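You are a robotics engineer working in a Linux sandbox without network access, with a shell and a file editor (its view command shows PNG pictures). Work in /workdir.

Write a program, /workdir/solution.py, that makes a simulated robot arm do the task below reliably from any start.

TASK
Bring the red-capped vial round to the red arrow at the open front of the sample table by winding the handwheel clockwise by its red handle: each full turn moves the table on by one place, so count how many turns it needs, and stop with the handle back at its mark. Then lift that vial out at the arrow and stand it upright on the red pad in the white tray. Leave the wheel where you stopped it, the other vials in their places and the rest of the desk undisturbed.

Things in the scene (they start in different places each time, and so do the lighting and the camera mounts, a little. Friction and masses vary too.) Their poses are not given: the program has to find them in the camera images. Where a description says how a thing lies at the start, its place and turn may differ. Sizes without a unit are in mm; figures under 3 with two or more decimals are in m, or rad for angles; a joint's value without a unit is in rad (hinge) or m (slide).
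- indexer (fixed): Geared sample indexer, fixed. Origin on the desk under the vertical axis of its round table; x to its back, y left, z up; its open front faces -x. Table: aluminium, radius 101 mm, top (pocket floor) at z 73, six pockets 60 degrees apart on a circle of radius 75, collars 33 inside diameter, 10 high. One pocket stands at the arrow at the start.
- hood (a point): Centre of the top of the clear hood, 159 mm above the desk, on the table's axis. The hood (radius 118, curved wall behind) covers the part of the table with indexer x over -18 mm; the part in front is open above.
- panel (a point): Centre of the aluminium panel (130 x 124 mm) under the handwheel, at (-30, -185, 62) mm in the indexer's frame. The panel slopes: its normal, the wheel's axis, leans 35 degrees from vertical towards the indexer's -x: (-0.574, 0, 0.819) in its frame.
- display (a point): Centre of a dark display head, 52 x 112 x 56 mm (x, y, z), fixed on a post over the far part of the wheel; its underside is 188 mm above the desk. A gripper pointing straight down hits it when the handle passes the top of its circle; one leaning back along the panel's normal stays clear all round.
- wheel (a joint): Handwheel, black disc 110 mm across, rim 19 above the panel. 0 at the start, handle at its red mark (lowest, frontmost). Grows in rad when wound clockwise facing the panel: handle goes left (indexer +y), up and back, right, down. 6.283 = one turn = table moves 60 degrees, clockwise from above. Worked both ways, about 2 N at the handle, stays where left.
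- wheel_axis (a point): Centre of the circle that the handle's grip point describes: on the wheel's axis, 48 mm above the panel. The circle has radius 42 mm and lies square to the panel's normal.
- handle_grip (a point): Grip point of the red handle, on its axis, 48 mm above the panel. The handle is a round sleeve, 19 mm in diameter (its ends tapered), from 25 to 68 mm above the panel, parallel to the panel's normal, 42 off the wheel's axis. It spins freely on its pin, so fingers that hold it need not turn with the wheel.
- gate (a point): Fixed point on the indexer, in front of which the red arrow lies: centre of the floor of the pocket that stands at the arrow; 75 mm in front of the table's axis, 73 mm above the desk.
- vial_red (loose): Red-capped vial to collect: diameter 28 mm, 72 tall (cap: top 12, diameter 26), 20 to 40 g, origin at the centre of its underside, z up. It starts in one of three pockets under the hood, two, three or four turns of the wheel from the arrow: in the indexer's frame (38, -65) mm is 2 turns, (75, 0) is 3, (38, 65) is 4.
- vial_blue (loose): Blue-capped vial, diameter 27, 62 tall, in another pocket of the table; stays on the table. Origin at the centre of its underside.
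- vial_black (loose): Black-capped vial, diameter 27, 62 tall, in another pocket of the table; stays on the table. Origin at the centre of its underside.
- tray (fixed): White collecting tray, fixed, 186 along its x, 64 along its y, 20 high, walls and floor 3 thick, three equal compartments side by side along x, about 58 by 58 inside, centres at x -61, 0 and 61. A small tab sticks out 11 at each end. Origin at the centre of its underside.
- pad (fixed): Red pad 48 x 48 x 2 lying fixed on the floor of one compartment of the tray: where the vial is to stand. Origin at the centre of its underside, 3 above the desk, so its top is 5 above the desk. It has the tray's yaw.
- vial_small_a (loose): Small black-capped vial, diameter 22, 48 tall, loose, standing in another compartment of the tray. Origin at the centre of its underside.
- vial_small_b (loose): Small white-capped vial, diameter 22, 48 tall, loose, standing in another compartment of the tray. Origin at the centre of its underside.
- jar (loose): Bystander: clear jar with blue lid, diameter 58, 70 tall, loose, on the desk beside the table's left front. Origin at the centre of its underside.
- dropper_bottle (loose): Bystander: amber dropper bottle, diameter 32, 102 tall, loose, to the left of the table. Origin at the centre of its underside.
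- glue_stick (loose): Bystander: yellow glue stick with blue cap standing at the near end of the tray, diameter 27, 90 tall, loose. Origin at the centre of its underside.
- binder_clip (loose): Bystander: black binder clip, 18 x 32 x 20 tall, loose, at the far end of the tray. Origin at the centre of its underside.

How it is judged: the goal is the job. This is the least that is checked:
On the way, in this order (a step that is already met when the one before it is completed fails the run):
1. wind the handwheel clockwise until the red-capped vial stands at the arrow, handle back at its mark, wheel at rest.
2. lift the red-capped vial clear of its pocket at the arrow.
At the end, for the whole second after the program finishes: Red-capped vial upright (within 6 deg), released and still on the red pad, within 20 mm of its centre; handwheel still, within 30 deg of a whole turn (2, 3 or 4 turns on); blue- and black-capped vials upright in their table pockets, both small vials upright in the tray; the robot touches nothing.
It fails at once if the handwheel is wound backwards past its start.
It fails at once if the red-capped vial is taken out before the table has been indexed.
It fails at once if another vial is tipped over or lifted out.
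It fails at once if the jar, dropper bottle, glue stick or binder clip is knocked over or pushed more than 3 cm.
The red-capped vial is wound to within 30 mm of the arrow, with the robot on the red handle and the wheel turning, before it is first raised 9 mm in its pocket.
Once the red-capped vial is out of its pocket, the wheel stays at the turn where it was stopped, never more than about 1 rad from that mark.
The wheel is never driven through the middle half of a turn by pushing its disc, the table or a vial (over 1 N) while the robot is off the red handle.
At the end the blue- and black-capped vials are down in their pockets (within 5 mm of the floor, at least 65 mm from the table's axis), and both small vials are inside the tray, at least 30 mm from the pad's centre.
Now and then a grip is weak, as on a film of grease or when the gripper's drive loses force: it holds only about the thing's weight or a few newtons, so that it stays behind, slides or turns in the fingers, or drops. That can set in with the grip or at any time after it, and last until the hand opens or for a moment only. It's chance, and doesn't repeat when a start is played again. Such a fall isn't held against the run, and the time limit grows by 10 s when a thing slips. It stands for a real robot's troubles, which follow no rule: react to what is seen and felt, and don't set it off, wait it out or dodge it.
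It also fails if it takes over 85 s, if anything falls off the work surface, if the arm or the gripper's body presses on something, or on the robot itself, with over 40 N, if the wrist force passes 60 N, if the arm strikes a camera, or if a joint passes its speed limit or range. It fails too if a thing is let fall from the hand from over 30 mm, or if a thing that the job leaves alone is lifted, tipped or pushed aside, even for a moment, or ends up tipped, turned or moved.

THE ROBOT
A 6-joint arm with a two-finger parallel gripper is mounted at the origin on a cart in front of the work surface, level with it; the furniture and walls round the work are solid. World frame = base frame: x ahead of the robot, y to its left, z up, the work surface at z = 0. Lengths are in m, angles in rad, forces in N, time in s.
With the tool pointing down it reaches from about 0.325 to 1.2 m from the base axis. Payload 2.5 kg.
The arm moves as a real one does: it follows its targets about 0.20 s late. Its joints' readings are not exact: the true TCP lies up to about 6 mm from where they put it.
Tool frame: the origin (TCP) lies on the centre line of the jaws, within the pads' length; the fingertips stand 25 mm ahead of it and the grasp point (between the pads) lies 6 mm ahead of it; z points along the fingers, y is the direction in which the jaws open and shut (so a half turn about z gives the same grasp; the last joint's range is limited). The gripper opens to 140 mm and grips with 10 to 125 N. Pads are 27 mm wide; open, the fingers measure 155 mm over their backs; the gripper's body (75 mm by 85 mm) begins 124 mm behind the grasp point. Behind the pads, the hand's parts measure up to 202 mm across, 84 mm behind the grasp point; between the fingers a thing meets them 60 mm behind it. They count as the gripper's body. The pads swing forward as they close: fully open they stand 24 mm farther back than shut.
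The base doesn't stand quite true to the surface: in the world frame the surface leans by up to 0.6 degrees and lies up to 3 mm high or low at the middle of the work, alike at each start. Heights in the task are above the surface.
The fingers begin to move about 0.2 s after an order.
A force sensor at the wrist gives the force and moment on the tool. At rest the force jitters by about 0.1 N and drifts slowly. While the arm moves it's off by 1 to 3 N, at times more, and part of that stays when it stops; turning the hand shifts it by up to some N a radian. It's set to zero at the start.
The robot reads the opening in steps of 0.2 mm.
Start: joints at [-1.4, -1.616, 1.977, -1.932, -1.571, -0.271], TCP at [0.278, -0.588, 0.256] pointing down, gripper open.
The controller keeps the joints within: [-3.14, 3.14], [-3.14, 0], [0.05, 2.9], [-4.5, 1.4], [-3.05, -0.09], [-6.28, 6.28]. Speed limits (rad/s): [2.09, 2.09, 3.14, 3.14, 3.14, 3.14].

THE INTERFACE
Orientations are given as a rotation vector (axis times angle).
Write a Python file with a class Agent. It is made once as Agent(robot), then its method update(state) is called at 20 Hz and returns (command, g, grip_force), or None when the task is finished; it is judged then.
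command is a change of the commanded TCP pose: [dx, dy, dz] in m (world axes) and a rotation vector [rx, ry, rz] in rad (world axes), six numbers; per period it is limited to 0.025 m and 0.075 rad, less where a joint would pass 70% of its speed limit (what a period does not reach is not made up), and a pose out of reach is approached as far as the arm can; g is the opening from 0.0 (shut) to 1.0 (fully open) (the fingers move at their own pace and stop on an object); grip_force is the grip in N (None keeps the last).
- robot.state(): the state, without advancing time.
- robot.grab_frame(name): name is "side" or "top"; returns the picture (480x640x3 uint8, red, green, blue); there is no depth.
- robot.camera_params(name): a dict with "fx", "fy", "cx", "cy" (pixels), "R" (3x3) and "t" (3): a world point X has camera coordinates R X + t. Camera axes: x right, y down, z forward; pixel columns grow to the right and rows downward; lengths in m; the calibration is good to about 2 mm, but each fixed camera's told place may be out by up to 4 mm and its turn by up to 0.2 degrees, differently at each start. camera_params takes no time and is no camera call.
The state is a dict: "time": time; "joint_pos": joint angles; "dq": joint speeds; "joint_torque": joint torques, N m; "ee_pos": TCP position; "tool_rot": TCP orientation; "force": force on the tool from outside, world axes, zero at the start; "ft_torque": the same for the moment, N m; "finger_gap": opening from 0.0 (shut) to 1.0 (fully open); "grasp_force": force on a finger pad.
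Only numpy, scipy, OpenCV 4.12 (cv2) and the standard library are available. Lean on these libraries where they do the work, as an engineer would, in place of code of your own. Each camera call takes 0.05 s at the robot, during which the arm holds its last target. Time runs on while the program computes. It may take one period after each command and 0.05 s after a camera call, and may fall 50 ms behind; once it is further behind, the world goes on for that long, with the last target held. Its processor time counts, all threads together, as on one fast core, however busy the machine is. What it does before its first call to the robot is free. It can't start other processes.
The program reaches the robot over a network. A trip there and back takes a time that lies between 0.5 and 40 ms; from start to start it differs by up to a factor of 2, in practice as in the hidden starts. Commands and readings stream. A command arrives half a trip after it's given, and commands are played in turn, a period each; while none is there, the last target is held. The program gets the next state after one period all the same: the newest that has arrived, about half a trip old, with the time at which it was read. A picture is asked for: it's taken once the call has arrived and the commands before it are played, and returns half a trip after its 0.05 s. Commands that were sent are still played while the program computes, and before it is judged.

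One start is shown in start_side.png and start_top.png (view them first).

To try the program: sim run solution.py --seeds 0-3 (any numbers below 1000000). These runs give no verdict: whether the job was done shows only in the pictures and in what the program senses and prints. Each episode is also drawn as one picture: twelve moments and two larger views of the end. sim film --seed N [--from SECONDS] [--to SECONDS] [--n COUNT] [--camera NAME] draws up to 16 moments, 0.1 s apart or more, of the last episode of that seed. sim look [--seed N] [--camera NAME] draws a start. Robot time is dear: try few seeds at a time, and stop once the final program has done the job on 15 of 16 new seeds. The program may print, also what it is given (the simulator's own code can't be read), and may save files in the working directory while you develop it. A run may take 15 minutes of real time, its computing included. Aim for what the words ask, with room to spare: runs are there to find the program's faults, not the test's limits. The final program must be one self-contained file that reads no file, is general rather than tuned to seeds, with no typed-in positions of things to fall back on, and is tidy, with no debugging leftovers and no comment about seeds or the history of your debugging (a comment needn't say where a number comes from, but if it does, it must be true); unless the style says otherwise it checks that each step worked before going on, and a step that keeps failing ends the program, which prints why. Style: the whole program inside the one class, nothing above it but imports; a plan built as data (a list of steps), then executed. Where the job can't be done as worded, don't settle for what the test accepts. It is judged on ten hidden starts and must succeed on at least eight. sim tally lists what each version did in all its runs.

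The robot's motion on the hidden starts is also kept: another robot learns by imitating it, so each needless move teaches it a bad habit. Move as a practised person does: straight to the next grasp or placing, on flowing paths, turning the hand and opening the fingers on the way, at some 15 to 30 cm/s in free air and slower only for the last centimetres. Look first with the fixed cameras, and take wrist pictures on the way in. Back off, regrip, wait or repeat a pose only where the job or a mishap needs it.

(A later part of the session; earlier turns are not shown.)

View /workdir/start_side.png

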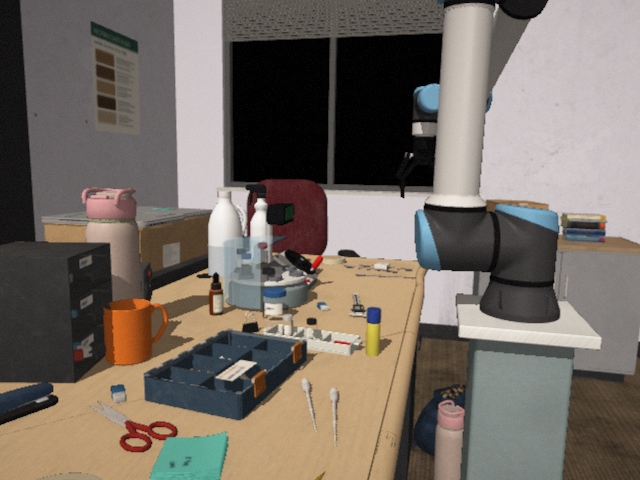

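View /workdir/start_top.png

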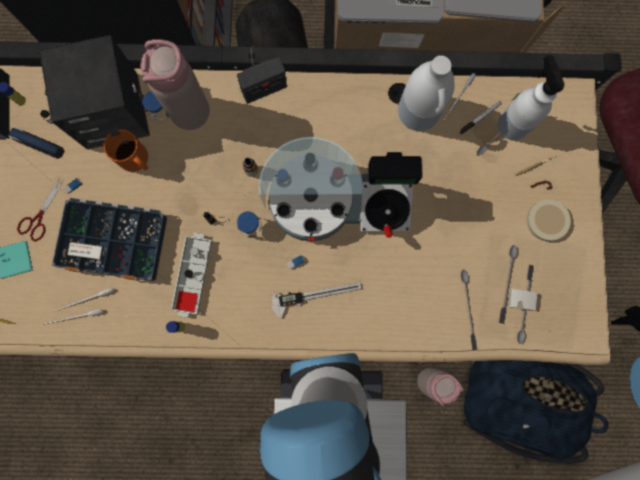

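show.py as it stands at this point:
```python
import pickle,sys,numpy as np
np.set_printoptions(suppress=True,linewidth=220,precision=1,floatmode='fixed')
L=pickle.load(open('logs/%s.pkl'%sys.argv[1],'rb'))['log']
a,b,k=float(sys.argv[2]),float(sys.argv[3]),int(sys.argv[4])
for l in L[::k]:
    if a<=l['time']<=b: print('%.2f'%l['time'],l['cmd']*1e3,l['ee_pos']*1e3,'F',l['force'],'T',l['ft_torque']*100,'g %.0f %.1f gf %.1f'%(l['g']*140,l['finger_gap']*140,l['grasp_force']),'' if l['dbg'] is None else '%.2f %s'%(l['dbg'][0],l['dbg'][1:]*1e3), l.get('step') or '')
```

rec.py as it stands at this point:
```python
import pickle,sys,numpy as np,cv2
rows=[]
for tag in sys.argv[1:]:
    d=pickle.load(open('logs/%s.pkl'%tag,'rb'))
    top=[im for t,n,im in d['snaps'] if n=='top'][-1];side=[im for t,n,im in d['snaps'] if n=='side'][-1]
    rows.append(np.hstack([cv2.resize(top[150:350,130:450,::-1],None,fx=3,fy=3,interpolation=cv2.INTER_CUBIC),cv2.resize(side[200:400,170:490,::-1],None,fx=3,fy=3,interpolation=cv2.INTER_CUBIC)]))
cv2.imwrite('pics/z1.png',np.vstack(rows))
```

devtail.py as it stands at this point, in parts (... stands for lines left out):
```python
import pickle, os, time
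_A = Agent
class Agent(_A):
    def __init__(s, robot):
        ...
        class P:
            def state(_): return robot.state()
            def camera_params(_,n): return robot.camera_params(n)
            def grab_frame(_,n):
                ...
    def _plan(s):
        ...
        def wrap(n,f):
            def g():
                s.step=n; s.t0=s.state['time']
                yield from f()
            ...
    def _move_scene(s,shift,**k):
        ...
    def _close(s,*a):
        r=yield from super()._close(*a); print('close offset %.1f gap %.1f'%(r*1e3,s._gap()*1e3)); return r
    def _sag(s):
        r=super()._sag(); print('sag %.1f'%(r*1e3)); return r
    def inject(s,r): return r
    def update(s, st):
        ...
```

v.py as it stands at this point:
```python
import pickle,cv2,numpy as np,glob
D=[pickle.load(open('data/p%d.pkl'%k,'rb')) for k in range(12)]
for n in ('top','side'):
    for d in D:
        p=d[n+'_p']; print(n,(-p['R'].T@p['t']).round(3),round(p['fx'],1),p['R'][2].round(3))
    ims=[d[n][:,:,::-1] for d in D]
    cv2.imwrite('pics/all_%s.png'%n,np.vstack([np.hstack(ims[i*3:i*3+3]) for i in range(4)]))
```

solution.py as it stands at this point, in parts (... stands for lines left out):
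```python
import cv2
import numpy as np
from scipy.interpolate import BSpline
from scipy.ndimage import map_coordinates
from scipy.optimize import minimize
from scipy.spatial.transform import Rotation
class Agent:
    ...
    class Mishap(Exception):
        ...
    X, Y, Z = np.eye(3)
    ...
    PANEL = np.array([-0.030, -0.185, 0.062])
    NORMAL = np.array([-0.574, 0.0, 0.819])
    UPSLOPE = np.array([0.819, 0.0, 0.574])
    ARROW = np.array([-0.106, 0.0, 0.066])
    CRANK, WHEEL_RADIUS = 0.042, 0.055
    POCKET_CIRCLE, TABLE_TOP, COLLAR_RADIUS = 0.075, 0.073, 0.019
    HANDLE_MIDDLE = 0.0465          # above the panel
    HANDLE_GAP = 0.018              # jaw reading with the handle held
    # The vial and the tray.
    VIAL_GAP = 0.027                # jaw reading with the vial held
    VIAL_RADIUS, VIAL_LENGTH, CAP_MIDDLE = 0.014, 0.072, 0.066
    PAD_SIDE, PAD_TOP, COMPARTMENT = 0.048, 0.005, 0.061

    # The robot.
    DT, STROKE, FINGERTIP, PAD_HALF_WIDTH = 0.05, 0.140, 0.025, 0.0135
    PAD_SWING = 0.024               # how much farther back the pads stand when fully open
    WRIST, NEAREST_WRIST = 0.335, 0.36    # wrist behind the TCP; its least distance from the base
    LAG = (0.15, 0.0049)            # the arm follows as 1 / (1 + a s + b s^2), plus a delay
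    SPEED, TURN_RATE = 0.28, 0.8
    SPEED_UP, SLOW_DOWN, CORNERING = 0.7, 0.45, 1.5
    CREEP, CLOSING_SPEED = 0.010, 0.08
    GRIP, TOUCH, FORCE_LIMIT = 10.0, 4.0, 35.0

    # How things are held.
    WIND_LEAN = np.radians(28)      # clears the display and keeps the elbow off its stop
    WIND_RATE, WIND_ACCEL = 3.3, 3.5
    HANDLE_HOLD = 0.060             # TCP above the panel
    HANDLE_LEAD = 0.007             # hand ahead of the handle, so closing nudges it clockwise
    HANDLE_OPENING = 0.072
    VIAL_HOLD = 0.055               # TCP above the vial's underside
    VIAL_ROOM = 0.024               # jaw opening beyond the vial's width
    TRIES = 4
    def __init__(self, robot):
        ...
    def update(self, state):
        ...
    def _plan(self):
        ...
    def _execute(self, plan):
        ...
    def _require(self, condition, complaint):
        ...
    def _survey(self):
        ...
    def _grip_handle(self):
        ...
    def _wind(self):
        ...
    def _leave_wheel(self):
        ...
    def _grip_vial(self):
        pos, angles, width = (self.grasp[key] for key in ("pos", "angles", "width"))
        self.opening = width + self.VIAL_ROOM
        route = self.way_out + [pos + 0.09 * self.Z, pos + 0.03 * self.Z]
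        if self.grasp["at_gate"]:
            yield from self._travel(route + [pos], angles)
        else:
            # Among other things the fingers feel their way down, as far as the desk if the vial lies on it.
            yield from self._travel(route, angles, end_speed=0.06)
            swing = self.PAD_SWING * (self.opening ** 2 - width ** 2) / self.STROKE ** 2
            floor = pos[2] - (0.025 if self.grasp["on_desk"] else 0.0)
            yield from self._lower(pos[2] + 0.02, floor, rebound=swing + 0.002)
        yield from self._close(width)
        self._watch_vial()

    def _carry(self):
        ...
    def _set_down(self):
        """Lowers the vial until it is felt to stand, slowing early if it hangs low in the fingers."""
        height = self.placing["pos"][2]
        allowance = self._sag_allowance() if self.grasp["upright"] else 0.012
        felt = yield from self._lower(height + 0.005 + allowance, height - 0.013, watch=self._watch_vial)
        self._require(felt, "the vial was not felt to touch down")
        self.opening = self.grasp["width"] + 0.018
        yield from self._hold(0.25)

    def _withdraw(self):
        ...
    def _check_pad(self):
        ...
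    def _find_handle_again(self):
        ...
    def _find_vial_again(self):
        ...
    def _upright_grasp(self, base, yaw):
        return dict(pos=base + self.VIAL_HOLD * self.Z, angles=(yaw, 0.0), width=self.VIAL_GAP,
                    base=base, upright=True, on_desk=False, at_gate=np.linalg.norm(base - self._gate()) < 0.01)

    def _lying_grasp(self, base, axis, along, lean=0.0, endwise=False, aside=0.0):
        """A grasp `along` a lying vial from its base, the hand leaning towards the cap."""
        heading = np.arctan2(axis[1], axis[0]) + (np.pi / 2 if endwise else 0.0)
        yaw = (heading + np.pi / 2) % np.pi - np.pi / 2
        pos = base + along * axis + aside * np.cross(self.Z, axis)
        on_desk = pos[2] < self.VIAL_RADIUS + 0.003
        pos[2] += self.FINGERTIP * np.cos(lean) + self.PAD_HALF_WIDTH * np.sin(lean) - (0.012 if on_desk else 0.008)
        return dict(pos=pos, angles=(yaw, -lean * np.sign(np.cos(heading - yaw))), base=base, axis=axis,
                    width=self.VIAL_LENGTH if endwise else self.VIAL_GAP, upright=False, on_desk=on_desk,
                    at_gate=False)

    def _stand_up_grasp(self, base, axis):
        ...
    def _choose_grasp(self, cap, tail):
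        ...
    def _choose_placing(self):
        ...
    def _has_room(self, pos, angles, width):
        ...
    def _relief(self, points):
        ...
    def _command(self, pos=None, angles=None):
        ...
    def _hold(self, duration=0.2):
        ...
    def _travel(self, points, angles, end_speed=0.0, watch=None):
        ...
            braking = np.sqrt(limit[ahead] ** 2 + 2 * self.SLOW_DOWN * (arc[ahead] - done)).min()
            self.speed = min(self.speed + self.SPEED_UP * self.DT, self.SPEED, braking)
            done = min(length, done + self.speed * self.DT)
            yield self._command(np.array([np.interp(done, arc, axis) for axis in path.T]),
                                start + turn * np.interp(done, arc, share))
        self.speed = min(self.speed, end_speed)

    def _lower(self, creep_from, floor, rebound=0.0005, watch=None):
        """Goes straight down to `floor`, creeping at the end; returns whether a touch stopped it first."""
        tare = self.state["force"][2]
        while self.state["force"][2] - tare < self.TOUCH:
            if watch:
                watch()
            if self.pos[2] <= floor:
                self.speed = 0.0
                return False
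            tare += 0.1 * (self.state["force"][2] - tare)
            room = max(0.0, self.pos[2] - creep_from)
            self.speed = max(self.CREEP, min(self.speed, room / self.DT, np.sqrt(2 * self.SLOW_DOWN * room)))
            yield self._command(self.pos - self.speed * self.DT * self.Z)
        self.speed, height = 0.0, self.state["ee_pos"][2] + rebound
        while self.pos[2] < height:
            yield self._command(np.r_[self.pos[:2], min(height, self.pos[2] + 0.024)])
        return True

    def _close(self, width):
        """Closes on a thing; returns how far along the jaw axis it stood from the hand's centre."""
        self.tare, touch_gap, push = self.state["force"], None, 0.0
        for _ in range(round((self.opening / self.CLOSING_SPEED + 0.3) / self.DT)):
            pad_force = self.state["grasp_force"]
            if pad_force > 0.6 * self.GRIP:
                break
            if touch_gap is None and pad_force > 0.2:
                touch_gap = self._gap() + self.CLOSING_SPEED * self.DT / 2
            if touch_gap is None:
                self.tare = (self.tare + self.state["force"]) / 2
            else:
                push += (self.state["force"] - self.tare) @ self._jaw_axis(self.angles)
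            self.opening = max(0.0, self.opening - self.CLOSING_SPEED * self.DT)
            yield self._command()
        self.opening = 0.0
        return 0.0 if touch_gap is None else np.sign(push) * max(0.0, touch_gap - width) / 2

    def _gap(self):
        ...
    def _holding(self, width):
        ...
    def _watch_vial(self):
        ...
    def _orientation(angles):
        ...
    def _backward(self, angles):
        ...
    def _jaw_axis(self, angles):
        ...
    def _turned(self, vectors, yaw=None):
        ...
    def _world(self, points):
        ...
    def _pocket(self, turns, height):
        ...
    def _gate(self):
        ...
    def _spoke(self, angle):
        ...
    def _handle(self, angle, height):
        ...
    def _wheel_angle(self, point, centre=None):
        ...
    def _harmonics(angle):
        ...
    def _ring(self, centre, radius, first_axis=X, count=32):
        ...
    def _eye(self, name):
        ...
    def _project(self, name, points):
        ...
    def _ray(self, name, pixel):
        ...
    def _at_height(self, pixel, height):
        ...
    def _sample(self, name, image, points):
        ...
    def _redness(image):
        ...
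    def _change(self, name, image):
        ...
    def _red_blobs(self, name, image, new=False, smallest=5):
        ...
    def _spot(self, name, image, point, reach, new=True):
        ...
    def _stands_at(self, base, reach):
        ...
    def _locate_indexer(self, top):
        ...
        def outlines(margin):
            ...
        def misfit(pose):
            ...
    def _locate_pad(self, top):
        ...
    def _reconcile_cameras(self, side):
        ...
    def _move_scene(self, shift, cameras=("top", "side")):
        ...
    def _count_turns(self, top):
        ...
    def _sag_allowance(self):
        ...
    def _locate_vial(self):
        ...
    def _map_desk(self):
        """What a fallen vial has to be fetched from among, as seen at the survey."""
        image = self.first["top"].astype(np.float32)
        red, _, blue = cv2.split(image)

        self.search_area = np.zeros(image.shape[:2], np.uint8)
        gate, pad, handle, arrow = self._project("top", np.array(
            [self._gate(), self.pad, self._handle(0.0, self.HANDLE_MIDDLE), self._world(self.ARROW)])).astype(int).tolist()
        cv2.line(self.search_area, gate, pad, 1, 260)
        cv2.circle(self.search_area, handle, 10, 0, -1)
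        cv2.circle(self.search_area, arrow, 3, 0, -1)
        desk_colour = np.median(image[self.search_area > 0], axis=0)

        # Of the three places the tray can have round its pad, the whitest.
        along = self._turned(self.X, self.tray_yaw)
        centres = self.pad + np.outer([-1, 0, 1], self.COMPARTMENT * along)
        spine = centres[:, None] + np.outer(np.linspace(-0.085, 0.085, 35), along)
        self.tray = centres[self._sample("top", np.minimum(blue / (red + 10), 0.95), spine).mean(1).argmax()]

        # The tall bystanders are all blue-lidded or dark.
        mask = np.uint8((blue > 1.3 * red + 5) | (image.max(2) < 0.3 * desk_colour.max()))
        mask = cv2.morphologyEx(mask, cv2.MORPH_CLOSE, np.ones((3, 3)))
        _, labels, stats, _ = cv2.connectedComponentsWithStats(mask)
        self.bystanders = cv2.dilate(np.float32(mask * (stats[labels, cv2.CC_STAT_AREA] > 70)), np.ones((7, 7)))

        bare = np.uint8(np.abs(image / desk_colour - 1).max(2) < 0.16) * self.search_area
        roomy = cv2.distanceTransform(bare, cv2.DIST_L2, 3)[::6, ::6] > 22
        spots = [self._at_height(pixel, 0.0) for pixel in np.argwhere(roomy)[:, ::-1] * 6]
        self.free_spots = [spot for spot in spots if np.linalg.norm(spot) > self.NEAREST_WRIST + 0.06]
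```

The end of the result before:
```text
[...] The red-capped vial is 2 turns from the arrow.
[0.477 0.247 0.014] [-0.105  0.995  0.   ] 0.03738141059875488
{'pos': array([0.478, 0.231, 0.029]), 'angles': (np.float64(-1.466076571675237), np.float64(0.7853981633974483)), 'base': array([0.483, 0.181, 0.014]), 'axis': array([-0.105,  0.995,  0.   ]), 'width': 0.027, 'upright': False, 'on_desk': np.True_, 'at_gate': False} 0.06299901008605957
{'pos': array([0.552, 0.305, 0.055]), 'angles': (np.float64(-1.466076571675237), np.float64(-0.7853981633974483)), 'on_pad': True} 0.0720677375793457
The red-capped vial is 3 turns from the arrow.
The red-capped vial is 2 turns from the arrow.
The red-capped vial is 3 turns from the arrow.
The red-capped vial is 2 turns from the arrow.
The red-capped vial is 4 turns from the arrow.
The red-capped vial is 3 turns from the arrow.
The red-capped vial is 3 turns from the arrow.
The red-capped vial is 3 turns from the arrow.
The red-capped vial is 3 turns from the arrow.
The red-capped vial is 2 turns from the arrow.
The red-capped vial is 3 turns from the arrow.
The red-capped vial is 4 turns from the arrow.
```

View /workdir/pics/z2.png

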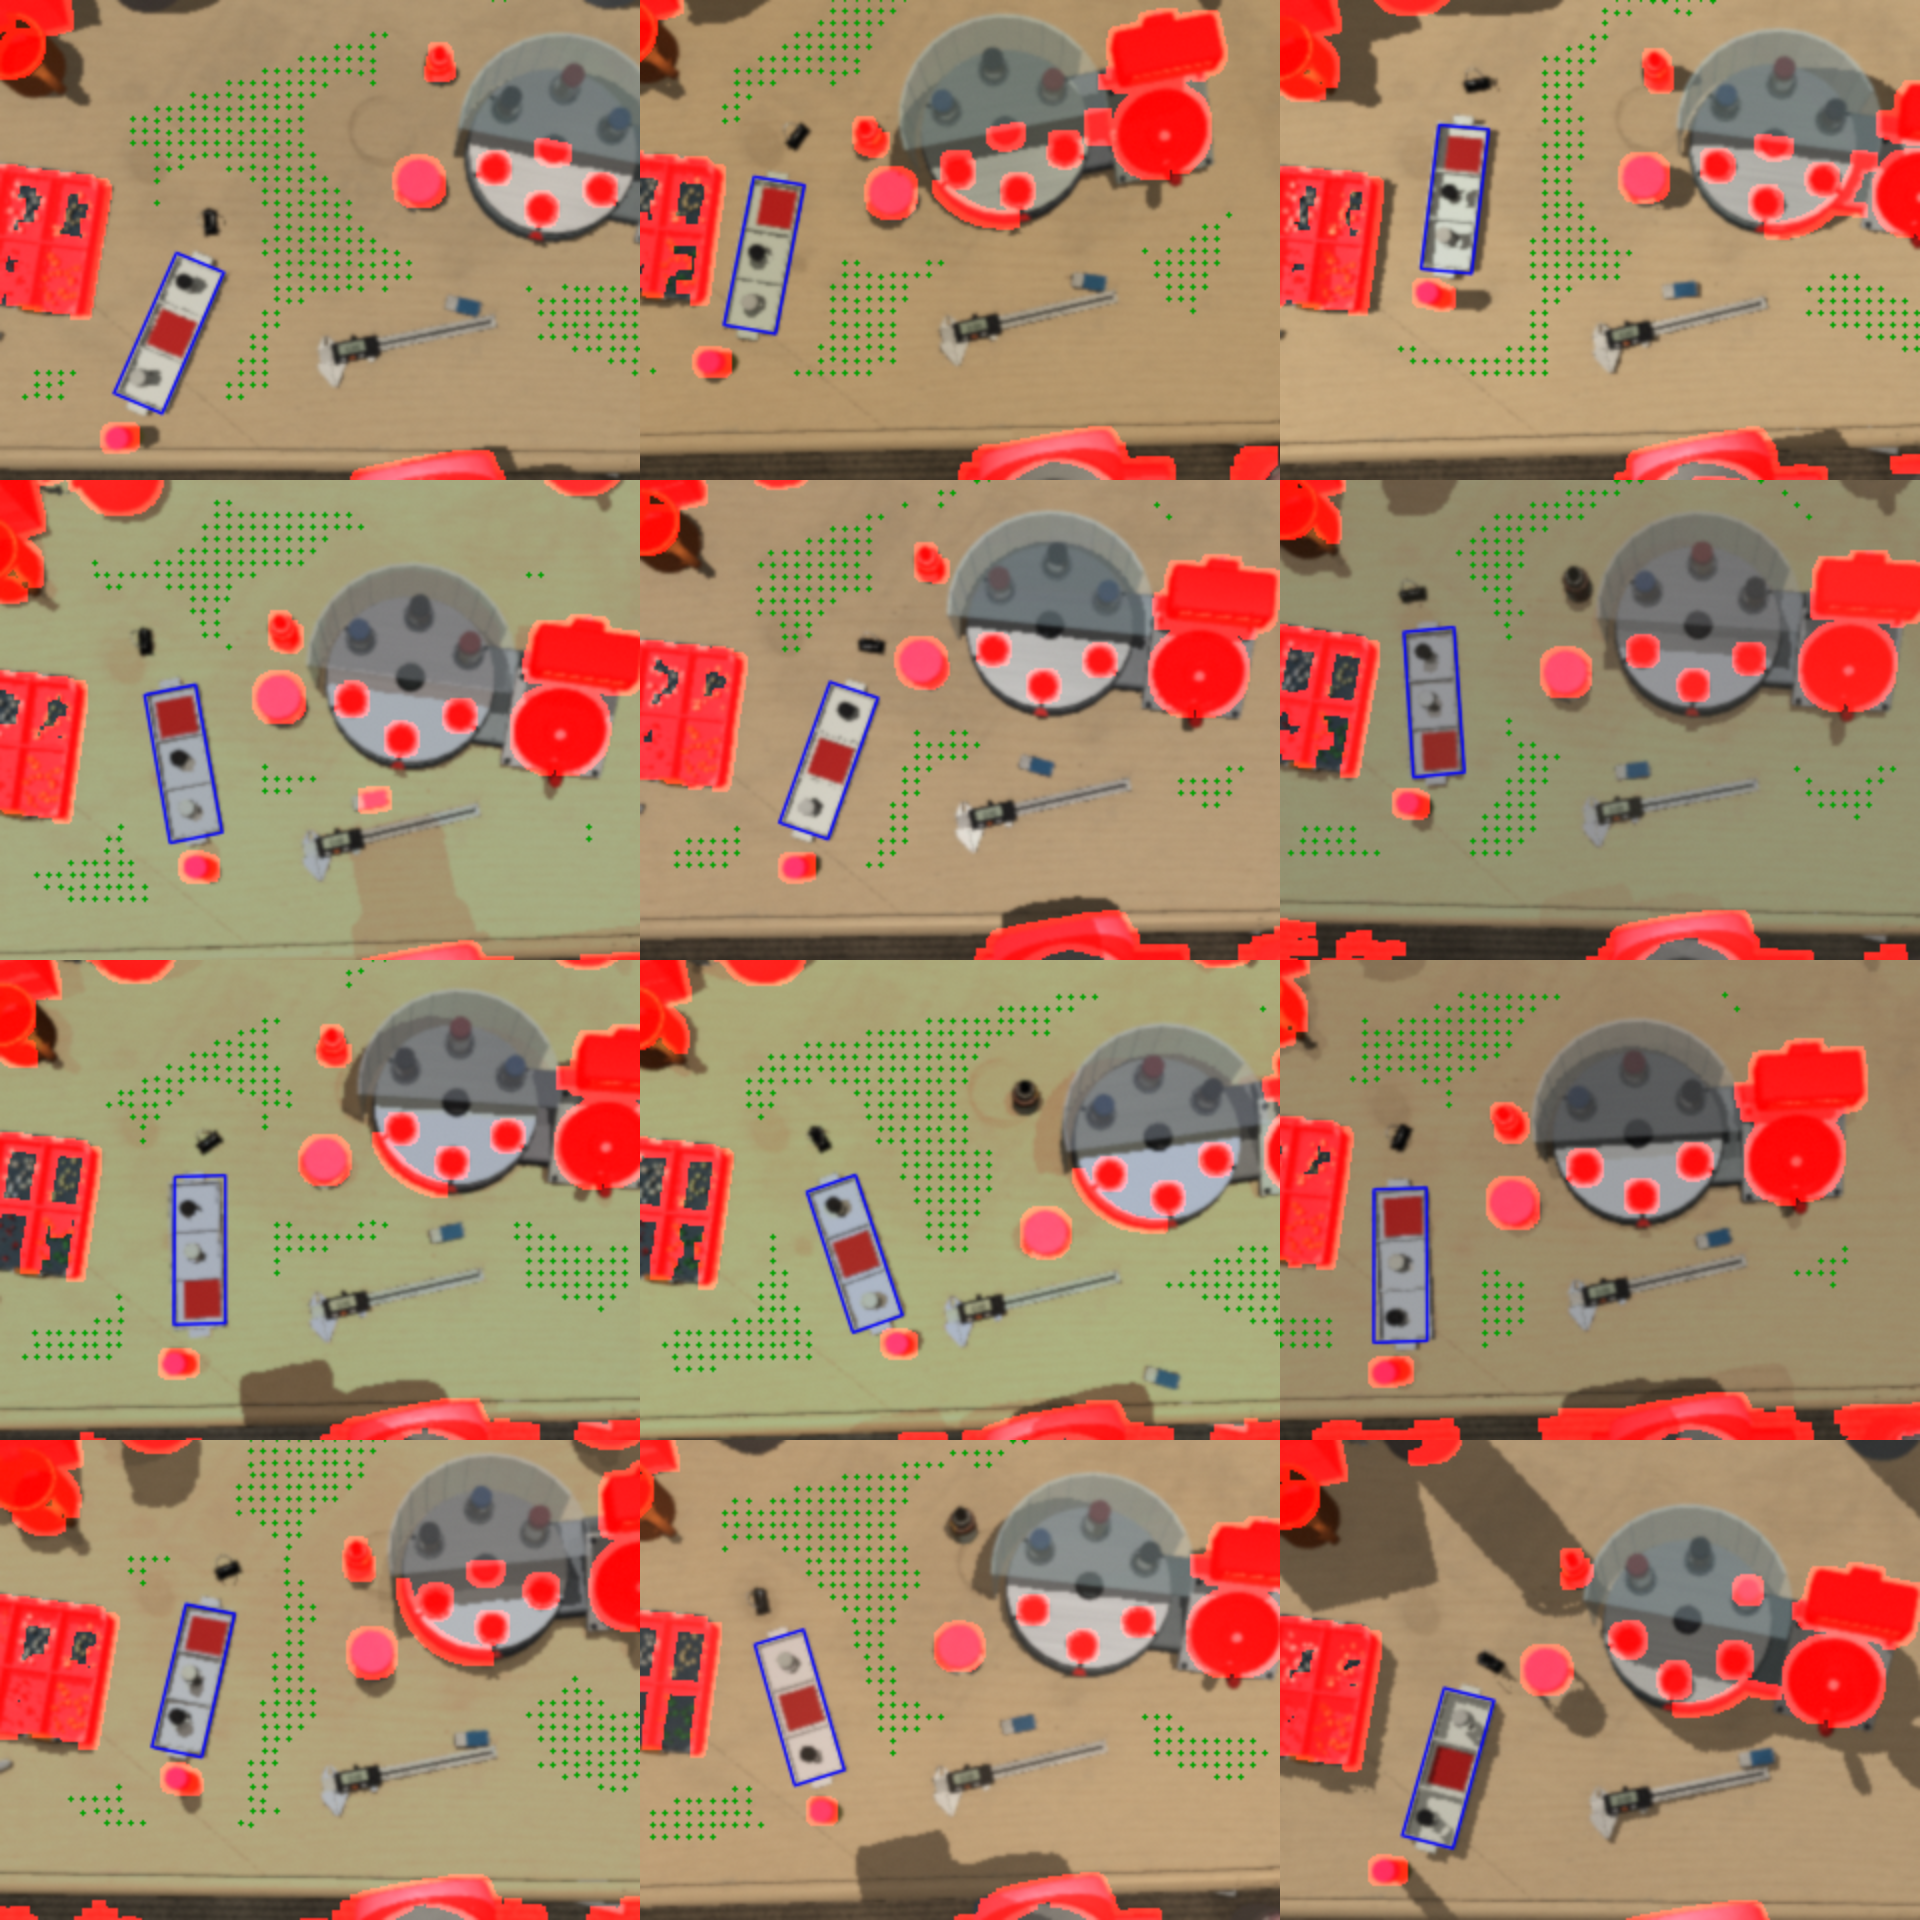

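```bash
cd /workdir; python3 - <<'E'
s=open('solution.py').read()
def R(a,b):
    global s
    assert a in s,a
    s=s.replace(a,b)
R("image.max(2) < 0.3 * desk_colour.max()","image.max(2) < 0.35 * desk_colour.max()")
R("bare = np.uint8(np.abs(image / desk_colour - 1).max(2) < 0.16) * self.search_area",
"desk_hue = np.abs(blue / (red + 1) - desk_colour[2] / desk_colour[0]) < 0.13\n        bare = np.uint8(desk_hue & (red > 0.4 * desk_colour[0])) * self.search_area")
R("if np.linalg.norm(spot) > self.NEAREST_WRIST + 0.06]","if self.NEAREST_WRIST + 0.06 < np.linalg.norm(spot) < np.linalg.norm(self.origin)]")
R("        self.free_spots = [spot for spot in spots if","        self.free_spots = [spot for spot in spots\n                           if")
open('solution.py','w').write(s)
s=open('devtail.py').read()
R("""    def _sag(s):
        r=super()._sag(); print('sag %.1f'%(r*1e3)); return r
""","""    def _sag_allowance(s):
        r=super()._sag_allowance(); print('sag allowance %.1f'%(r*1e3),np.round(getattr(s,'dbg_sag',0),3)); return r
    def _choose_grasp(s,*a):
        print('vial',np.round(a,3).tolist()); r=super()._choose_grasp(*a); print('grasp',r['pos'].round(3),np.round(r['angles'],2),r['width']); return r
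    def _lower(s,*a,**k):
        r=yield from super()._lower(*a,**k); print('lower',r,'z %.1f'%(s.pos[2]*1e3)); return r
""")
R("                yield from f()","                return (yield from f())")
open('devtail.py','w').write(s)
E
python3 - <<'E'
import pickle,numpy as np,cv2,io,contextlib
from solution import Agent
for k in range(12):
    d=pickle.load(open('data/p%d.pkl'%k,'rb'))
    class R:
        def state(s): return d['state']
        def camera_params(s,n): return d[n+'_p']
        def grab_frame(s,n): return d[n]
    a=Agent(R())
    with contextlib.redirect_stdout(io.StringIO()): list(a._survey())
    a._map_desk();print(len(a.free_spots),end=' ')
E
cat > mk.sh <<'E'
(echo "FAULT=$1"; cat solution.py devtail.py inj.py) > dev.py
E
sh mk.sh "{'9582':('carry the vial',1.0,.4,35),'3732':('carry the vial',.6,.4,35),'8344':('carry the vial',1.85,.4,35)}"; sim run dev.py --seeds 0,1,4 | grep -v -E "shift|turns"
```

```text
227 133 161 52 80 128 125 189 40 188 130 21 seed 0: ran (20.26 s)
  peaks (forces smoothed over 0.04 s; joint_speed as a share of its limit): {'wrist_N': 14.67, 'joint_speed': 0.44}
  printed:
    close offset -10.3 gap 18.2
    close offset 1.3 gap 27.1
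    inject ('carry the vial', 1.85, 0.4, 35) 14.7917
    15.1 s, carry the vial: the vial is not between the fingers
    vial [[0.437, 0.429, 0.014], [0.541, 1.423, 0.014]]
    Stopped: there is no room to grip the vial where it fell.
    log 8344 F [('grip the ', 3), ('wind the ', 16), ('leave the', 3), ('grip the ', 4), ('carry the', 3), ('recover', 3)] q3max 2.61 cpu 0.156
seed 1: ran (46.96 s)
  peaks (forces smoothed over 0.04 s; joint_speed as a share of its limit): {'wrist_N': 56.28, 'joint_speed': 0.45}
  printed:
    close offset -18.3 gap 18.2
    close offset 1.3 gap 26.9
    inject ('carry the vial', 1.0, 0.4, 35) 12.3917
    12.7 s, carry the vial: the vial is not between the fingers
    vial [[0.434, 0.23, 0.014], [1.385, 0.539, 0.014]]
    grasp [0.462 0.239 0.027] [0.31 0.  ] 0.027
    lower True z 29.5
    close offset 0.0 gap 51.1
    21.1 s, grip the vial: the vial is not between the fingers
    vial [[0.434, 0.23, 0.014], [1.367, 0.588, 0.014]]
    grasp [0.462 0.24  0.027] [0.37 0.  ] 0.027
    lower True z 29.5
    close offset 0.0 gap 51.1
    29.3 s, grip the vial: the vial is not between the fingers
    vial [[0.434, 0.23, 0.014], [1.367, 0.588, 0.014]]
    grasp [0.462 0.24  0.027] [0.37 0.  ] 0.027
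    lower True z 29.5
    close offset 0.0 gap 51.1
    37.5 s, grip the vial: the vial is not between the fingers
    vial [[0.434, 0.23, 0.014], [1.367, 0.588, 0.014]]
    grasp [0.462 0.24  0.027] [0.37 0.  ] 0.027
    lower True z 29.5
    close offset 0.0 gap 51.1
    45.6 s, grip the vial: the vial is not between the fingers
    Stopped: 'grip the vial' failed 4 times.
    log 9582 F [('grip the ', 3), ('wind the ', 23), ('leave the', 1), ('grip the ', 53), ('carry the', 3), ('recover', 58)] q3max 2.61 cpu 0.155
seed 4: ran (65.9 s)
  peaks (forces smoothed over 0.04 s; joint_speed as a share of its limit): {'wrist_N': 22.63, 'joint_speed': 0.55}
  printed:
    close offset -14.3 gap 18.2
    close offset 1.3 gap 27.1
    inject ('carry the vial', 0.6, 0.4, 35) 11.7917
    12.1 s, carry the vial: the vial is not between the fingers
    vial [[0.489, 0.268, 0.026], [0.593, -0.727, -0.162]]
    grasp [0.492 0.238 0.037] [-1.47  0.  ] 0.027
    lower False z 37.5
    close offset 1.3 gap 26.9
    lower True z 37.5
    25.1 s, withdraw: the vial now lies free but has yet to be stood up
    vial [[0.469, 0.228, 0.014], [0.312, -0.76, 0.014]]
    grasp [0.466 0.212 0.029] [ 1.41 -0.79] 0.027
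    lower True z 31.8
    close offset 0.0 gap 51.1
    34.7 s, grip the vial: the vial is not between the fingers
    vial [[0.469, 0.228, 0.014], [0.312, -0.76, 0.014]]
    grasp [0.466 0.212 0.029] [ 1.41 -0.79] 0.027
    lower True z 31.8
    close offset 0.0 gap 51.1
    44.7 s, grip the vial: the vial is not between the fingers
    vial [[0.469, 0.228, 0.014], [0.312, -0.76, 0.014]]
    grasp [0.466 0.212 0.029] [ 1.41 -0.79] 0.027
    lower True z 31.7
    close offset 0.0 gap 51.1
    54.6 s, grip the vial: the vial is not between the fingers
    vial [[0.469, 0.228, 0.014], [0.312, -0.76, 0.014]]
    grasp [0.466 0.212 0.029] [ 1.41 -0.79] 0.027
    lower True z 31.7
    close offset 0.0 gap 51.1
    64.6 s, grip the vial: the vial is not between the fingers
    Stopped: 'grip the vial' failed 4 times.
    log 3732 F [('grip the ', 3), ('wind the ', 16), ('leave the', 3), ('grip the ', 21), ('carry the', 3), ('recover', 24), ('set the v', 22), ('withdraw', 2)] q3max 2.78 cpu 0.268
seed 0 drawn, picture: /workdir/pics/film_24_0.png
seed 1 drawn, picture: /workdir/pics/film_24_1.png
seed 4 drawn, picture: /workdir/pics/film_24_4.png
3 run
```

```bash
cd /workdir; python3 show.py 9582 20.6 22 1; python3 show.py 3732 34.2 35.3 1; python3 rec.py 8344 9582 3732;  for t in 8344 9582 3732; do cp logs/$t.pkl keep/b$t.pkl; done
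```

View /workdir/pics/z1.png

```text
20.64 [462.2 238.9  27.0] [462.2 238.9  29.6] F [0.2 0.9 0.2] T [-0.2 -0.8  1.4] g 51 51.1 gf 0.0  grip the vial
20.69 [462.2 238.9  26.5] [462.2 238.9  29.1] F [0.2 0.6 0.5] T [-0.2  0.3  0.6] g 51 51.1 gf 0.0  grip the vial
20.74 [462.2 238.9  26.0] [462.2 238.9  28.6] F [0.1 0.7 0.3] T [-0.1 -1.8  1.4] g 51 51.1 gf 0.0  grip the vial
20.79 [462.2 238.9  25.5] [462.2 238.9  28.1] F [0.1 0.9 0.6] T [-0.0 -0.0  1.6] g 51 51.1 gf 0.0  grip the vial
20.84 [462.2 238.9  25.0] [462.2 238.9  27.6] F [0.3 0.7 0.3] T [ 1.1 -0.7  1.1] g 51 51.1 gf 0.0  grip the vial
20.89 [462.2 238.9  24.5] [462.2 238.9  27.1] F [-0.1  0.3 -0.0] T [0.3 1.2 1.8] g 51 51.1 gf 0.0  grip the vial
20.94 [462.2 238.9  24.0] [462.2 238.9  26.6] F [ 0.2  0.9 -0.1] T [-0.3 -0.2  1.9] g 51 51.1 gf 0.0  grip the vial
20.99 [462.2 238.9  23.5] [462.2 238.9  26.1] F [ 0.4  1.0 -0.0] T [-0.8 -0.7  2.0] g 51 51.1 gf 0.0  grip the vial
21.04 [462.2 238.9  23.0] [462.2 238.9  25.6] F [0.3 0.9 0.2] T [ 0.1 -0.9  1.3] g 51 51.1 gf 0.0  grip the vial
21.09 [462.2 238.9  29.5] [462.3 238.9  25.2] F [-9.2 -1.4 22.2] T [ -9.2 357.3  30.1] g 51 51.1 gf 11.1  grip the vial
21.14 [462.2 238.9  29.5] [462.4 239.0  25.0] F [-21.6  -5.2  46.9] T [-94.9 816.4  53.0] g 45 51.1 gf 23.6  recover
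21.19 [462.2 238.9  29.5] [462.5 239.0  25.0] F [-25.1  -5.9  51.0] T [-125.7  943.2   50.8] g 45 51.1 gf 25.7  recover
21.24 [462.2 238.9  29.5] [462.2 238.9  25.5] F [-0.3  0.6 -1.2] T [-0.9 10.2  1.4] g 45 51.1 gf 0.0  recover
21.29 [462.2 238.9  29.5] [462.2 238.9  26.6] F [ 0.5  1.3 -0.0] T [-0.9 -0.0  2.9] g 45 51.1 gf 0.0  recover
21.34 [462.2 238.9  29.5] [462.2 238.9  27.6] F [0.3 1.1 0.2] T [ 0.5 -0.5  1.9] g 45 51.1 gf 0.0  recover
21.39 [462.2 238.9  29.5] [462.2 238.9  28.3] F [0.0 0.9 0.3] T [ 0.1 -1.0  1.7] g 45 46.2 gf 0.0  recover
21.44 [462.2 238.9  31.2] [462.2 238.9  28.8] F [0.2 0.8 0.2] T [-0.6 -1.1  1.9] g 45 45.1 gf 0.0  recover
21.49 [462.2 238.8  34.7] [462.2 238.9  29.1] F [0.1 1.0 0.1] T [-0.4  0.8  1.4] g 45 45.1 gf 0.0  recover
21.54 [462.2 238.6  40.0] [462.2 238.9  29.3] F [ 0.2  1.2 -0.1] T [ 0.5 -1.4  2.1] g 45 45.1 gf 0.0  recover
21.59 [462.3 238.1  47.0] [462.1 238.9  29.8] F [ 0.2  0.9 -0.4] T [-0.8 -1.2  1.2] g 45 45.1 gf 0.0  recover
21.64 [462.4 237.2  55.7] [462.1 238.8  31.0] F [ 0.5  1.1 -0.6] T [0.5 0.3 1.2] g 45 45.1 gf 0.0  recover
21.69 [462.6 235.5  66.0] [462.0 238.7  33.3] F [ 0.4  1.2 -0.3] T [0.8 1.1 2.0] g 45 45.1 gf 0.0  recover
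21.74 [462.9 232.7  77.9] [462.0 238.5  37.0] F [ 0.1  0.4 -0.4] T [1.3 0.6 2.0] g 45 45.1 gf 0.0  recover
21.79 [463.5 228.4  91.3] [462.1 238.2  42.2] F [ 0.4  1.6 -0.7] T [3.2 1.5 1.7] g 45 45.1 gf 0.0  recover
21.84 [464.2 223.0 104.1] [462.2 237.4  49.0] F [ 0.6  1.0 -0.2] T [5.3 0.2 1.7] g 45 45.1 gf 0.0  recover
21.89 [465.0 216.3 116.4] [462.5 236.2  57.4] F [-1.1  0.2 -0.7] T [8.0 0.7 1.4] g 45 45.1 gf 0.0  recover
21.94 [466.0 208.5 128.0] [463.0 234.0  67.3] F [ 0.8  1.9 -1.4] T [8.8 0.6 1.6] g 45 45.1 gf 0.0  recover
21.99 [467.1 199.7 138.8] [463.6 230.9  78.4] F [-0.3  1.2  0.1] T [11.3  0.3  3.0] g 45 45.1 gf 0.0  recover
34.24 [466.1 211.7  28.7] [466.1 211.7  31.3] F [ 1.1  0.4 -0.1] T [166.1 -26.8   3.8] g 51 51.1 gf 0.0  grip the vial
34.29 [466.1 211.7  28.2] [466.1 211.7  30.8] F [0.9 0.6 0.1] T [167.0 -27.6   3.2] g 51 51.1 gf 0.0  grip the vial
34.34 [466.1 211.7  27.7] [466.1 211.7  30.3] F [ 1.0  0.3 -0.2] T [166.2 -27.4   3.2] g 51 51.1 gf 0.0  grip the vial
34.39 [466.1 211.7  27.2] [466.1 211.7  29.8] F [ 0.8  0.3 -0.1] T [167.2 -27.2   3.7] g 51 51.1 gf 0.0  grip the vial
34.44 [466.1 211.7  26.7] [466.1 211.7  29.3] F [ 1.1  0.5 -0.5] T [166.6 -27.6   2.9] g 51 51.1 gf 0.0  grip the vial
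34.49 [466.1 211.7  26.2] [466.1 211.7  28.8] F [ 0.9  0.2 -0.1] T [166.4 -27.4   2.9] g 51 51.1 gf 0.0  grip the vial
34.54 [466.1 211.7  25.7] [466.1 211.7  28.3] F [ 0.9  0.3 -0.1] T [166.6 -27.8   3.8] g 51 51.1 gf 0.0  grip the vial
34.59 [466.1 211.7  25.2] [466.1 211.7  27.8] F [1.0 0.5 2.6] T [109.7 -10.0  -2.3] g 51 51.1 gf 1.3  grip the vial
34.64 [466.1 211.7  31.8] [466.2 211.7  27.5] F [-1.1  1.4 10.5] T [-60.8  81.9 -54.1] g 51 51.1 gf 5.3  grip the vial
34.69 [466.1 211.7  31.8] [466.3 211.7  27.2] F [-4.3  2.6 20.7] T [-272.4  209.3 -141.2] g 45 51.1 gf 10.3  recover
34.74 [466.1 211.7  31.8] [466.3 211.7  27.1] F [-5.8  3.4 22.9] T [-319.2  253.1 -175.0] g 45 51.1 gf 11.8  recover
34.79 [466.1 211.7  31.8] [466.2 211.7  27.8] F [-0.6  1.2  2.0] T [113.6  17.2 -28.5] g 45 51.1 gf 1.3  recover
34.84 [466.1 211.7  31.8] [466.1 211.7  28.8] F [ 0.5  0.7 -0.6] T [166.8 -27.2   3.4] g 45 51.1 gf 0.0  recover
34.89 [466.1 211.7  31.8] [466.1 211.7  29.8] F [ 1.3  0.3 -0.0] T [164.1 -26.9   4.8] g 45 51.1 gf 0.0  recover
34.94 [466.1 211.7  31.8] [466.1 211.7  30.6] F [1.1 0.5 0.1] T [164.5 -28.2   3.5] g 45 46.2 gf 0.0  recover
34.99 [466.1 211.7  33.5] [466.1 211.7  31.0] F [1.3 0.4 0.1] T [165.5 -28.1   4.3] g 45 45.1 gf 0.0  recover
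35.04 [466.1 211.6  37.0] [466.1 211.7  31.3] F [ 1.3  0.6 -0.0] T [166.6 -27.2   3.4] g 45 45.1 gf 0.0  recover
35.09 [466.0 211.5  42.2] [466.1 211.7  31.5] F [ 1.3  0.4 -0.3] T [168.3 -27.9   4.4] g 45 45.1 gf 0.0  recover
35.14 [465.9 211.0  49.2] [466.0 211.7  32.0] F [ 0.9  0.9 -0.5] T [171.8 -28.4   2.5] g 45 45.1 gf 0.0  recover
35.19 [465.8 210.1  57.9] [466.0 211.6  33.3] F [ 0.9  0.4 -0.8] T [173.7 -27.8   3.5] g 45 45.1 gf 0.0  recover
35.24 [465.5 208.5  68.3] [465.9 211.5  35.6] F [ 1.4  0.3 -1.4] T [175.5 -29.0   3.0] g 45 45.1 gf 0.0  recover
35.29 [464.9 205.9  80.3] [465.9 211.3  39.4] F [ 1.2  0.7 -1.5] T [178.8 -29.1   3.7] g 45 45.1 gf 0.0  recover
```

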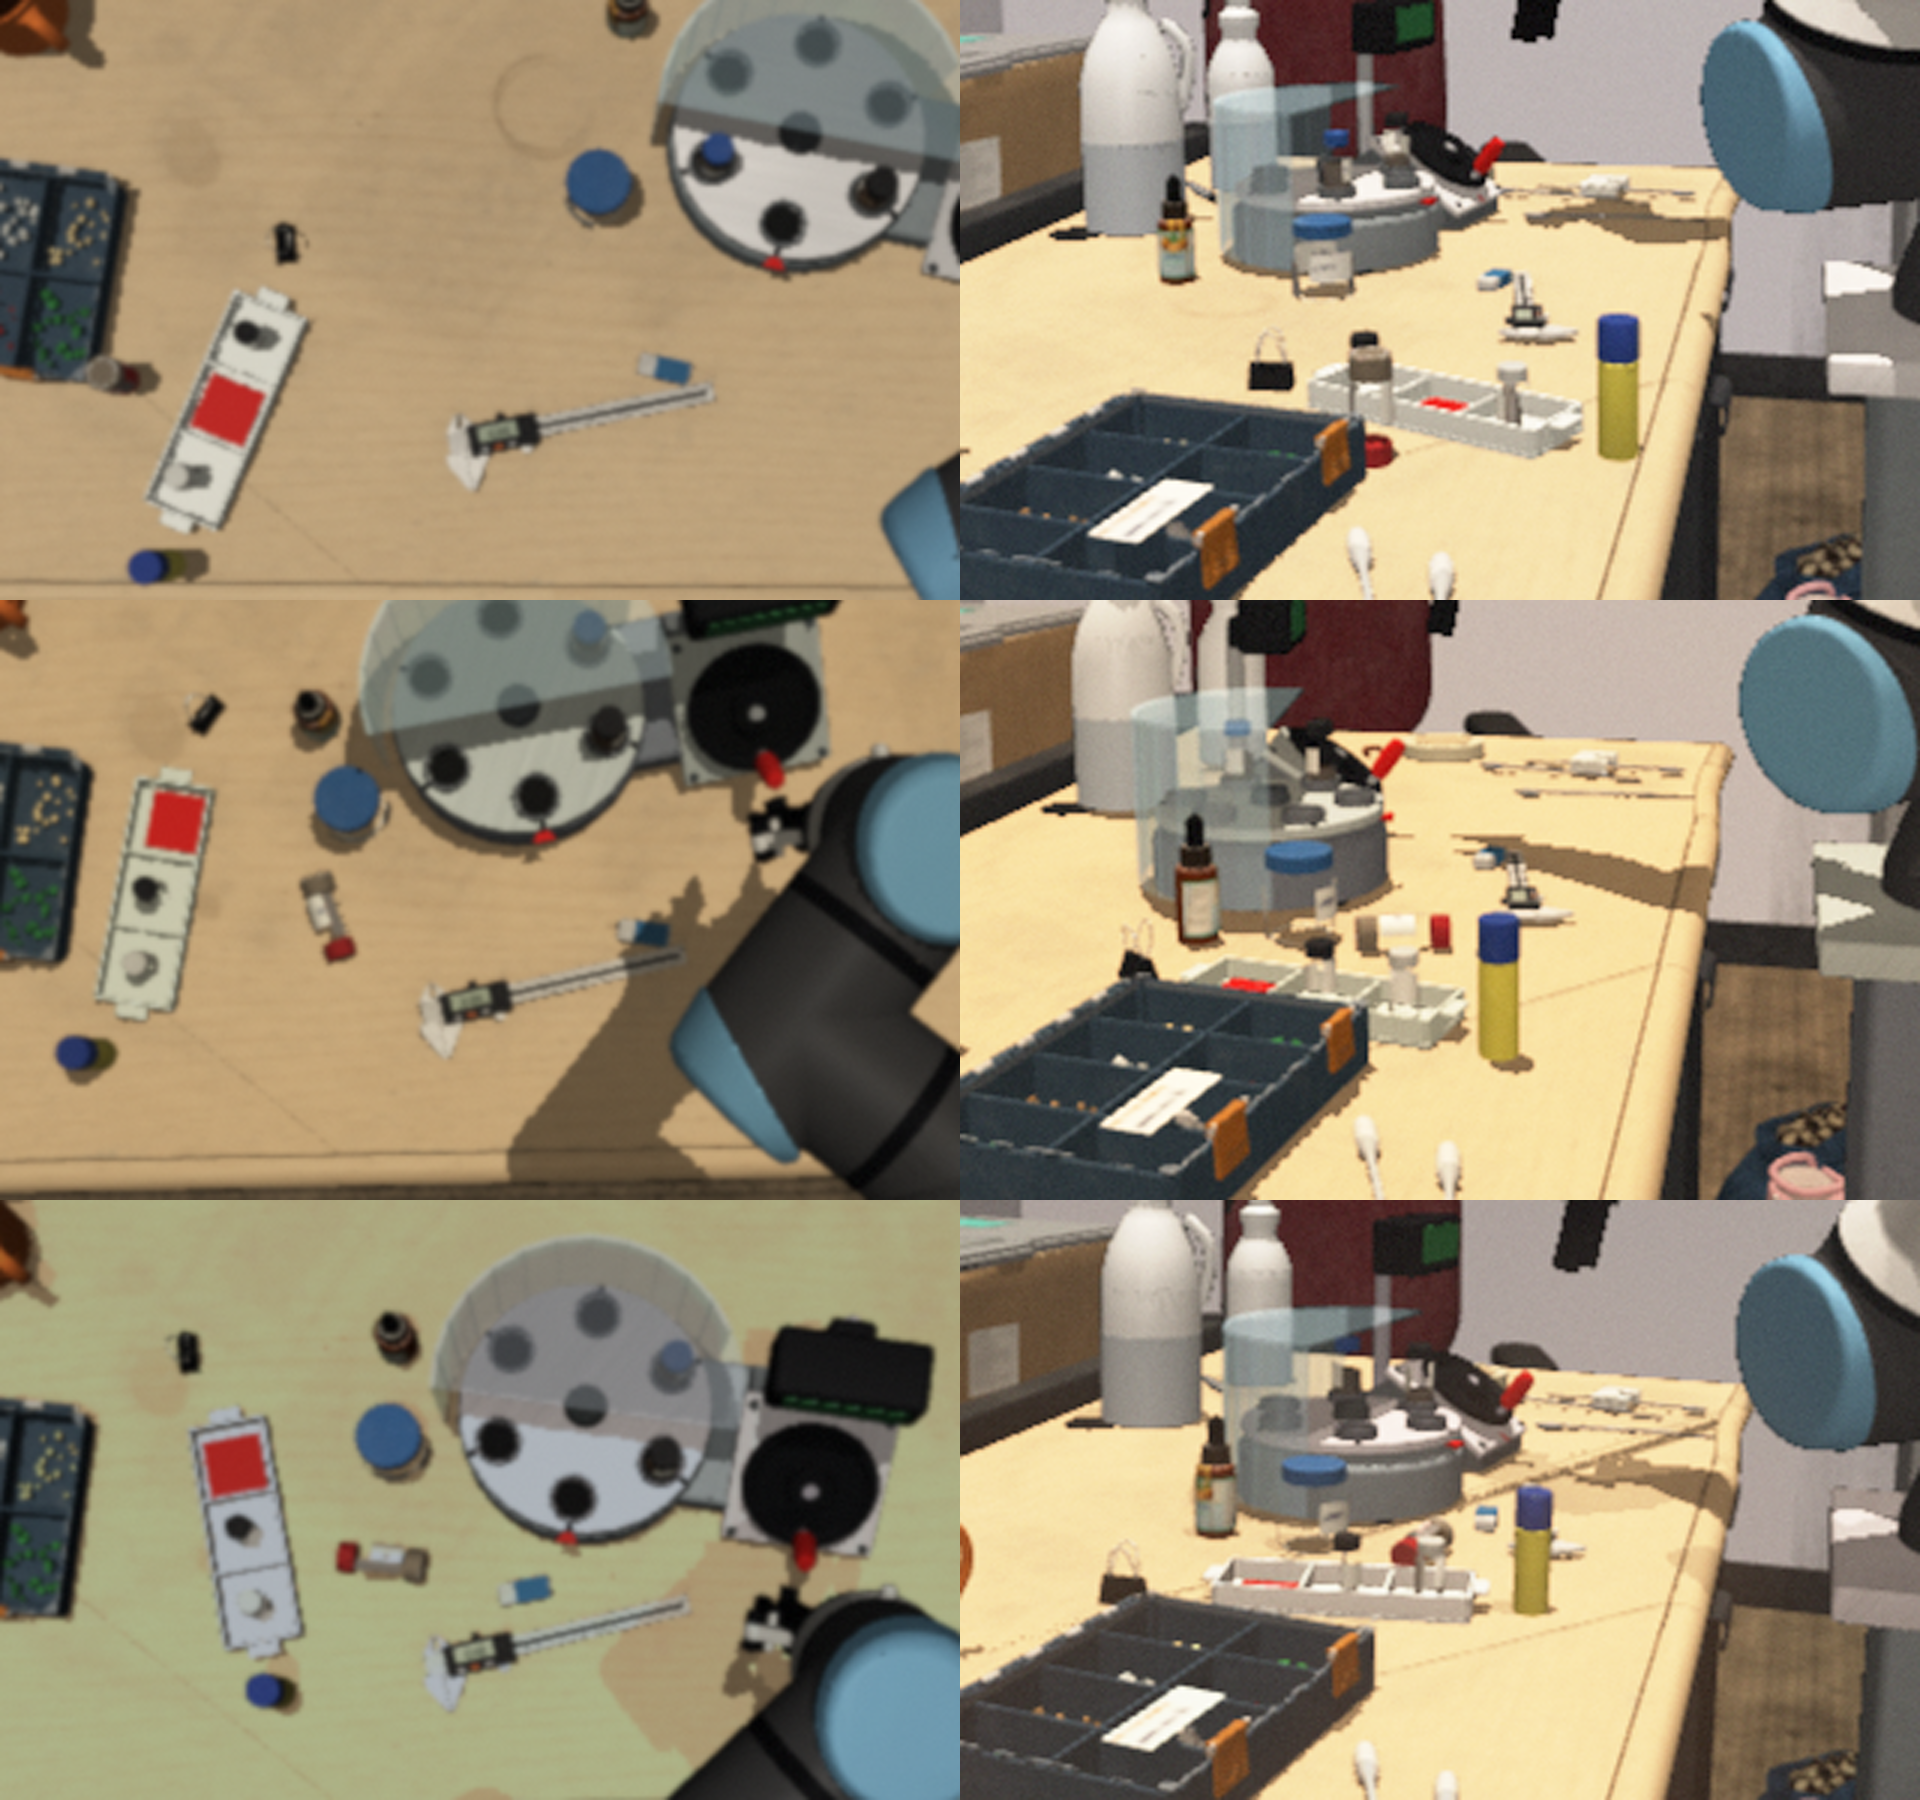

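```bash
cd /workdir; python3 - <<'E'
s=open('solution.py').read()
def between(a,b,new):
    global s
    i=s.index(a);j=s.index(b,i) if b else len(s)
    s=s[:i]+new+s[j:]
def R(a,b):
    global s
    assert a in s,a
    s=s.replace(a,b)
between("            # Among other things","        yield from self._close(width)",'''            # Among other things the fingers feel their way down; when leaning, as far as the desk.
            yield from self._travel(route, angles, end_speed=0.06)
            floor = pos[2] - (0.012 if angles[1] else 0.0)
            if (yield from self._lower(pos[2] + 0.017, floor, self.FINGER_CREEP, rebound=0.0035)):
                yield from self._hold(0.2)
''')
R("self._lower(height + 0.005 + allowance, height - 0.013, watch=self._watch_vial)","self._lower(height + 0.005 + allowance, height - 0.013, self.VIAL_CREEP,\n                                      watch=self._watch_vial)")
R("def _lower(self, creep_from, floor, rebound","def _lower(self, creep_from, floor, creep, rebound")
R("max(self.CREEP,","max(creep,")
R("CREEP, CLOSING_SPEED = 0.010, 0.08","VIAL_CREEP, FINGER_CREEP, CLOSING_SPEED = 0.010, 0.005, 0.08")
R("    PAD_SWING = 0.024               # how much farther back the pads stand when fully open\n","")
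R("        on_desk = pos[2] < self.VIAL_RADIUS + 0.003\n","")
R("(0.012 if on_desk else 0.008)","(0.012 if lean else 0.007)")
R("upright=False, on_desk=on_desk,\n                    at_gate=False)","upright=False, at_gate=False)")
R("on_desk=False, ","")
R("if pad_force > 0.6 * self.GRIP:","if pad_force > 0.6 * self.GRIP and self._holding(width):")
open('solution.py','w').write(s)
E
sh mk.sh "{'9582':('carry the vial',1.0,.4,35),'3732':('carry the vial',.6,.4,35),'8344':('wind the wheel',1.2,.5,60)}"; sim run dev.py --seeds 0,1,4 | grep -v -E "shift|turns"
```

```text
seed 0: ran (22.57 s)
  peaks (forces smoothed over 0.04 s; joint_speed as a share of its limit): {'wrist_N': 20.05, 'joint_speed': 0.44}
  printed:
    close offset -10.3 gap 18.2
    inject ('wind the wheel', 1.2, 0.5, 60) 4.525
    4.8 s, wind the wheel: the handle slipped out of the fingers
    close offset 0.0 gap 18.2
    close offset 1.3 gap 27.1
    sag allowance 0.0 [0.005 0.643]
    lower True z 62.9
    Done: the red-capped vial stands on the pad.
    log 8344 F [('grip the ', 3), ('wind the ', 15), ('recover', 5), ('leave the', 2), ('grip the ', 4), ('carry the', 4), ('set the v', 22), ('withdraw', 3), ('check the', 2)] q3max 2.61 cpu 0.239
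seed 1: ran (45.08 s)
  peaks (forces smoothed over 0.04 s; joint_speed as a share of its limit): {'wrist_N': 21.23, 'joint_speed': 0.65}
  printed:
    close offset -18.3 gap 18.2
    close offset 1.3 gap 26.9
    inject ('carry the vial', 1.0, 0.4, 35) 12.3917
    12.7 s, carry the vial: the vial is not between the fingers
    vial [[0.434, 0.23, 0.014], [1.385, 0.539, 0.014]]
    grasp [0.462 0.239 0.032] [0.31 0.  ] 0.027
    lower False z 32.0
    close offset -1.3 gap 26.9
    lower True z 32.3
    27.6 s, withdraw: the vial now lies free but has yet to be stood up
    vial [[0.429, 0.247, 0.014], [1.343, -0.16, 0.014]]
    grasp [0.444 0.24  0.029] [-0.42  0.79] 0.027
    lower True z 29.9
    close offset -1.3 gap 26.7
    lower True z 59.8
    Done: the red-capped vial stands on the pad.
    log 9582 F [('grip the ', 3), ('wind the ', 23), ('leave the', 1), ('grip the ', 11), ('carry the', 3), ('recover', 4), ('set the v', 23), ('withdraw', 3), ('check the', 1)] q3max 2.70 cpu 0.151
seed 4: ran (46.27 s)
  peaks (forces smoothed over 0.04 s; joint_speed as a share of its limit): {'wrist_N': 20.74, 'joint_speed': 0.55}
  printed:
    close offset -14.3 gap 18.2
    close offset 1.3 gap 27.1
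    inject ('carry the vial', 0.6, 0.4, 35) 11.7917
    12.1 s, carry the vial: the vial is not between the fingers
    vial [[0.489, 0.268, 0.026], [0.593, -0.727, -0.162]]
    grasp [0.492 0.238 0.038] [-1.47  0.  ] 0.027
    lower False z 38.5
    close offset 1.3 gap 26.9
    lower True z 38.5
    26.6 s, withdraw: the vial now lies free but has yet to be stood up
    vial [[0.464, 0.228, 0.014], [0.256, -0.751, 0.014]]
    grasp [0.46  0.212 0.029] [ 1.36 -0.79] 0.027
    lower True z 31.1
    close offset -1.3 gap 26.7
    lower True z 50.3
    Done: the red-capped vial stands on the pad.
    log 3732 F [('grip the ', 3), ('wind the ', 16), ('leave the', 3), ('grip the ', 10), ('carry the', 3), ('recover', 4), ('set the v', 23), ('withdraw', 3), ('check the', 3)] q3max 2.78 cpu 0.230
seed 0 drawn, picture: /workdir/pics/film_27_0.png
seed 1 drawn, picture: /workdir/pics/film_27_1.png
seed 4 drawn, picture: /workdir/pics/film_27_4.png
3 run
```

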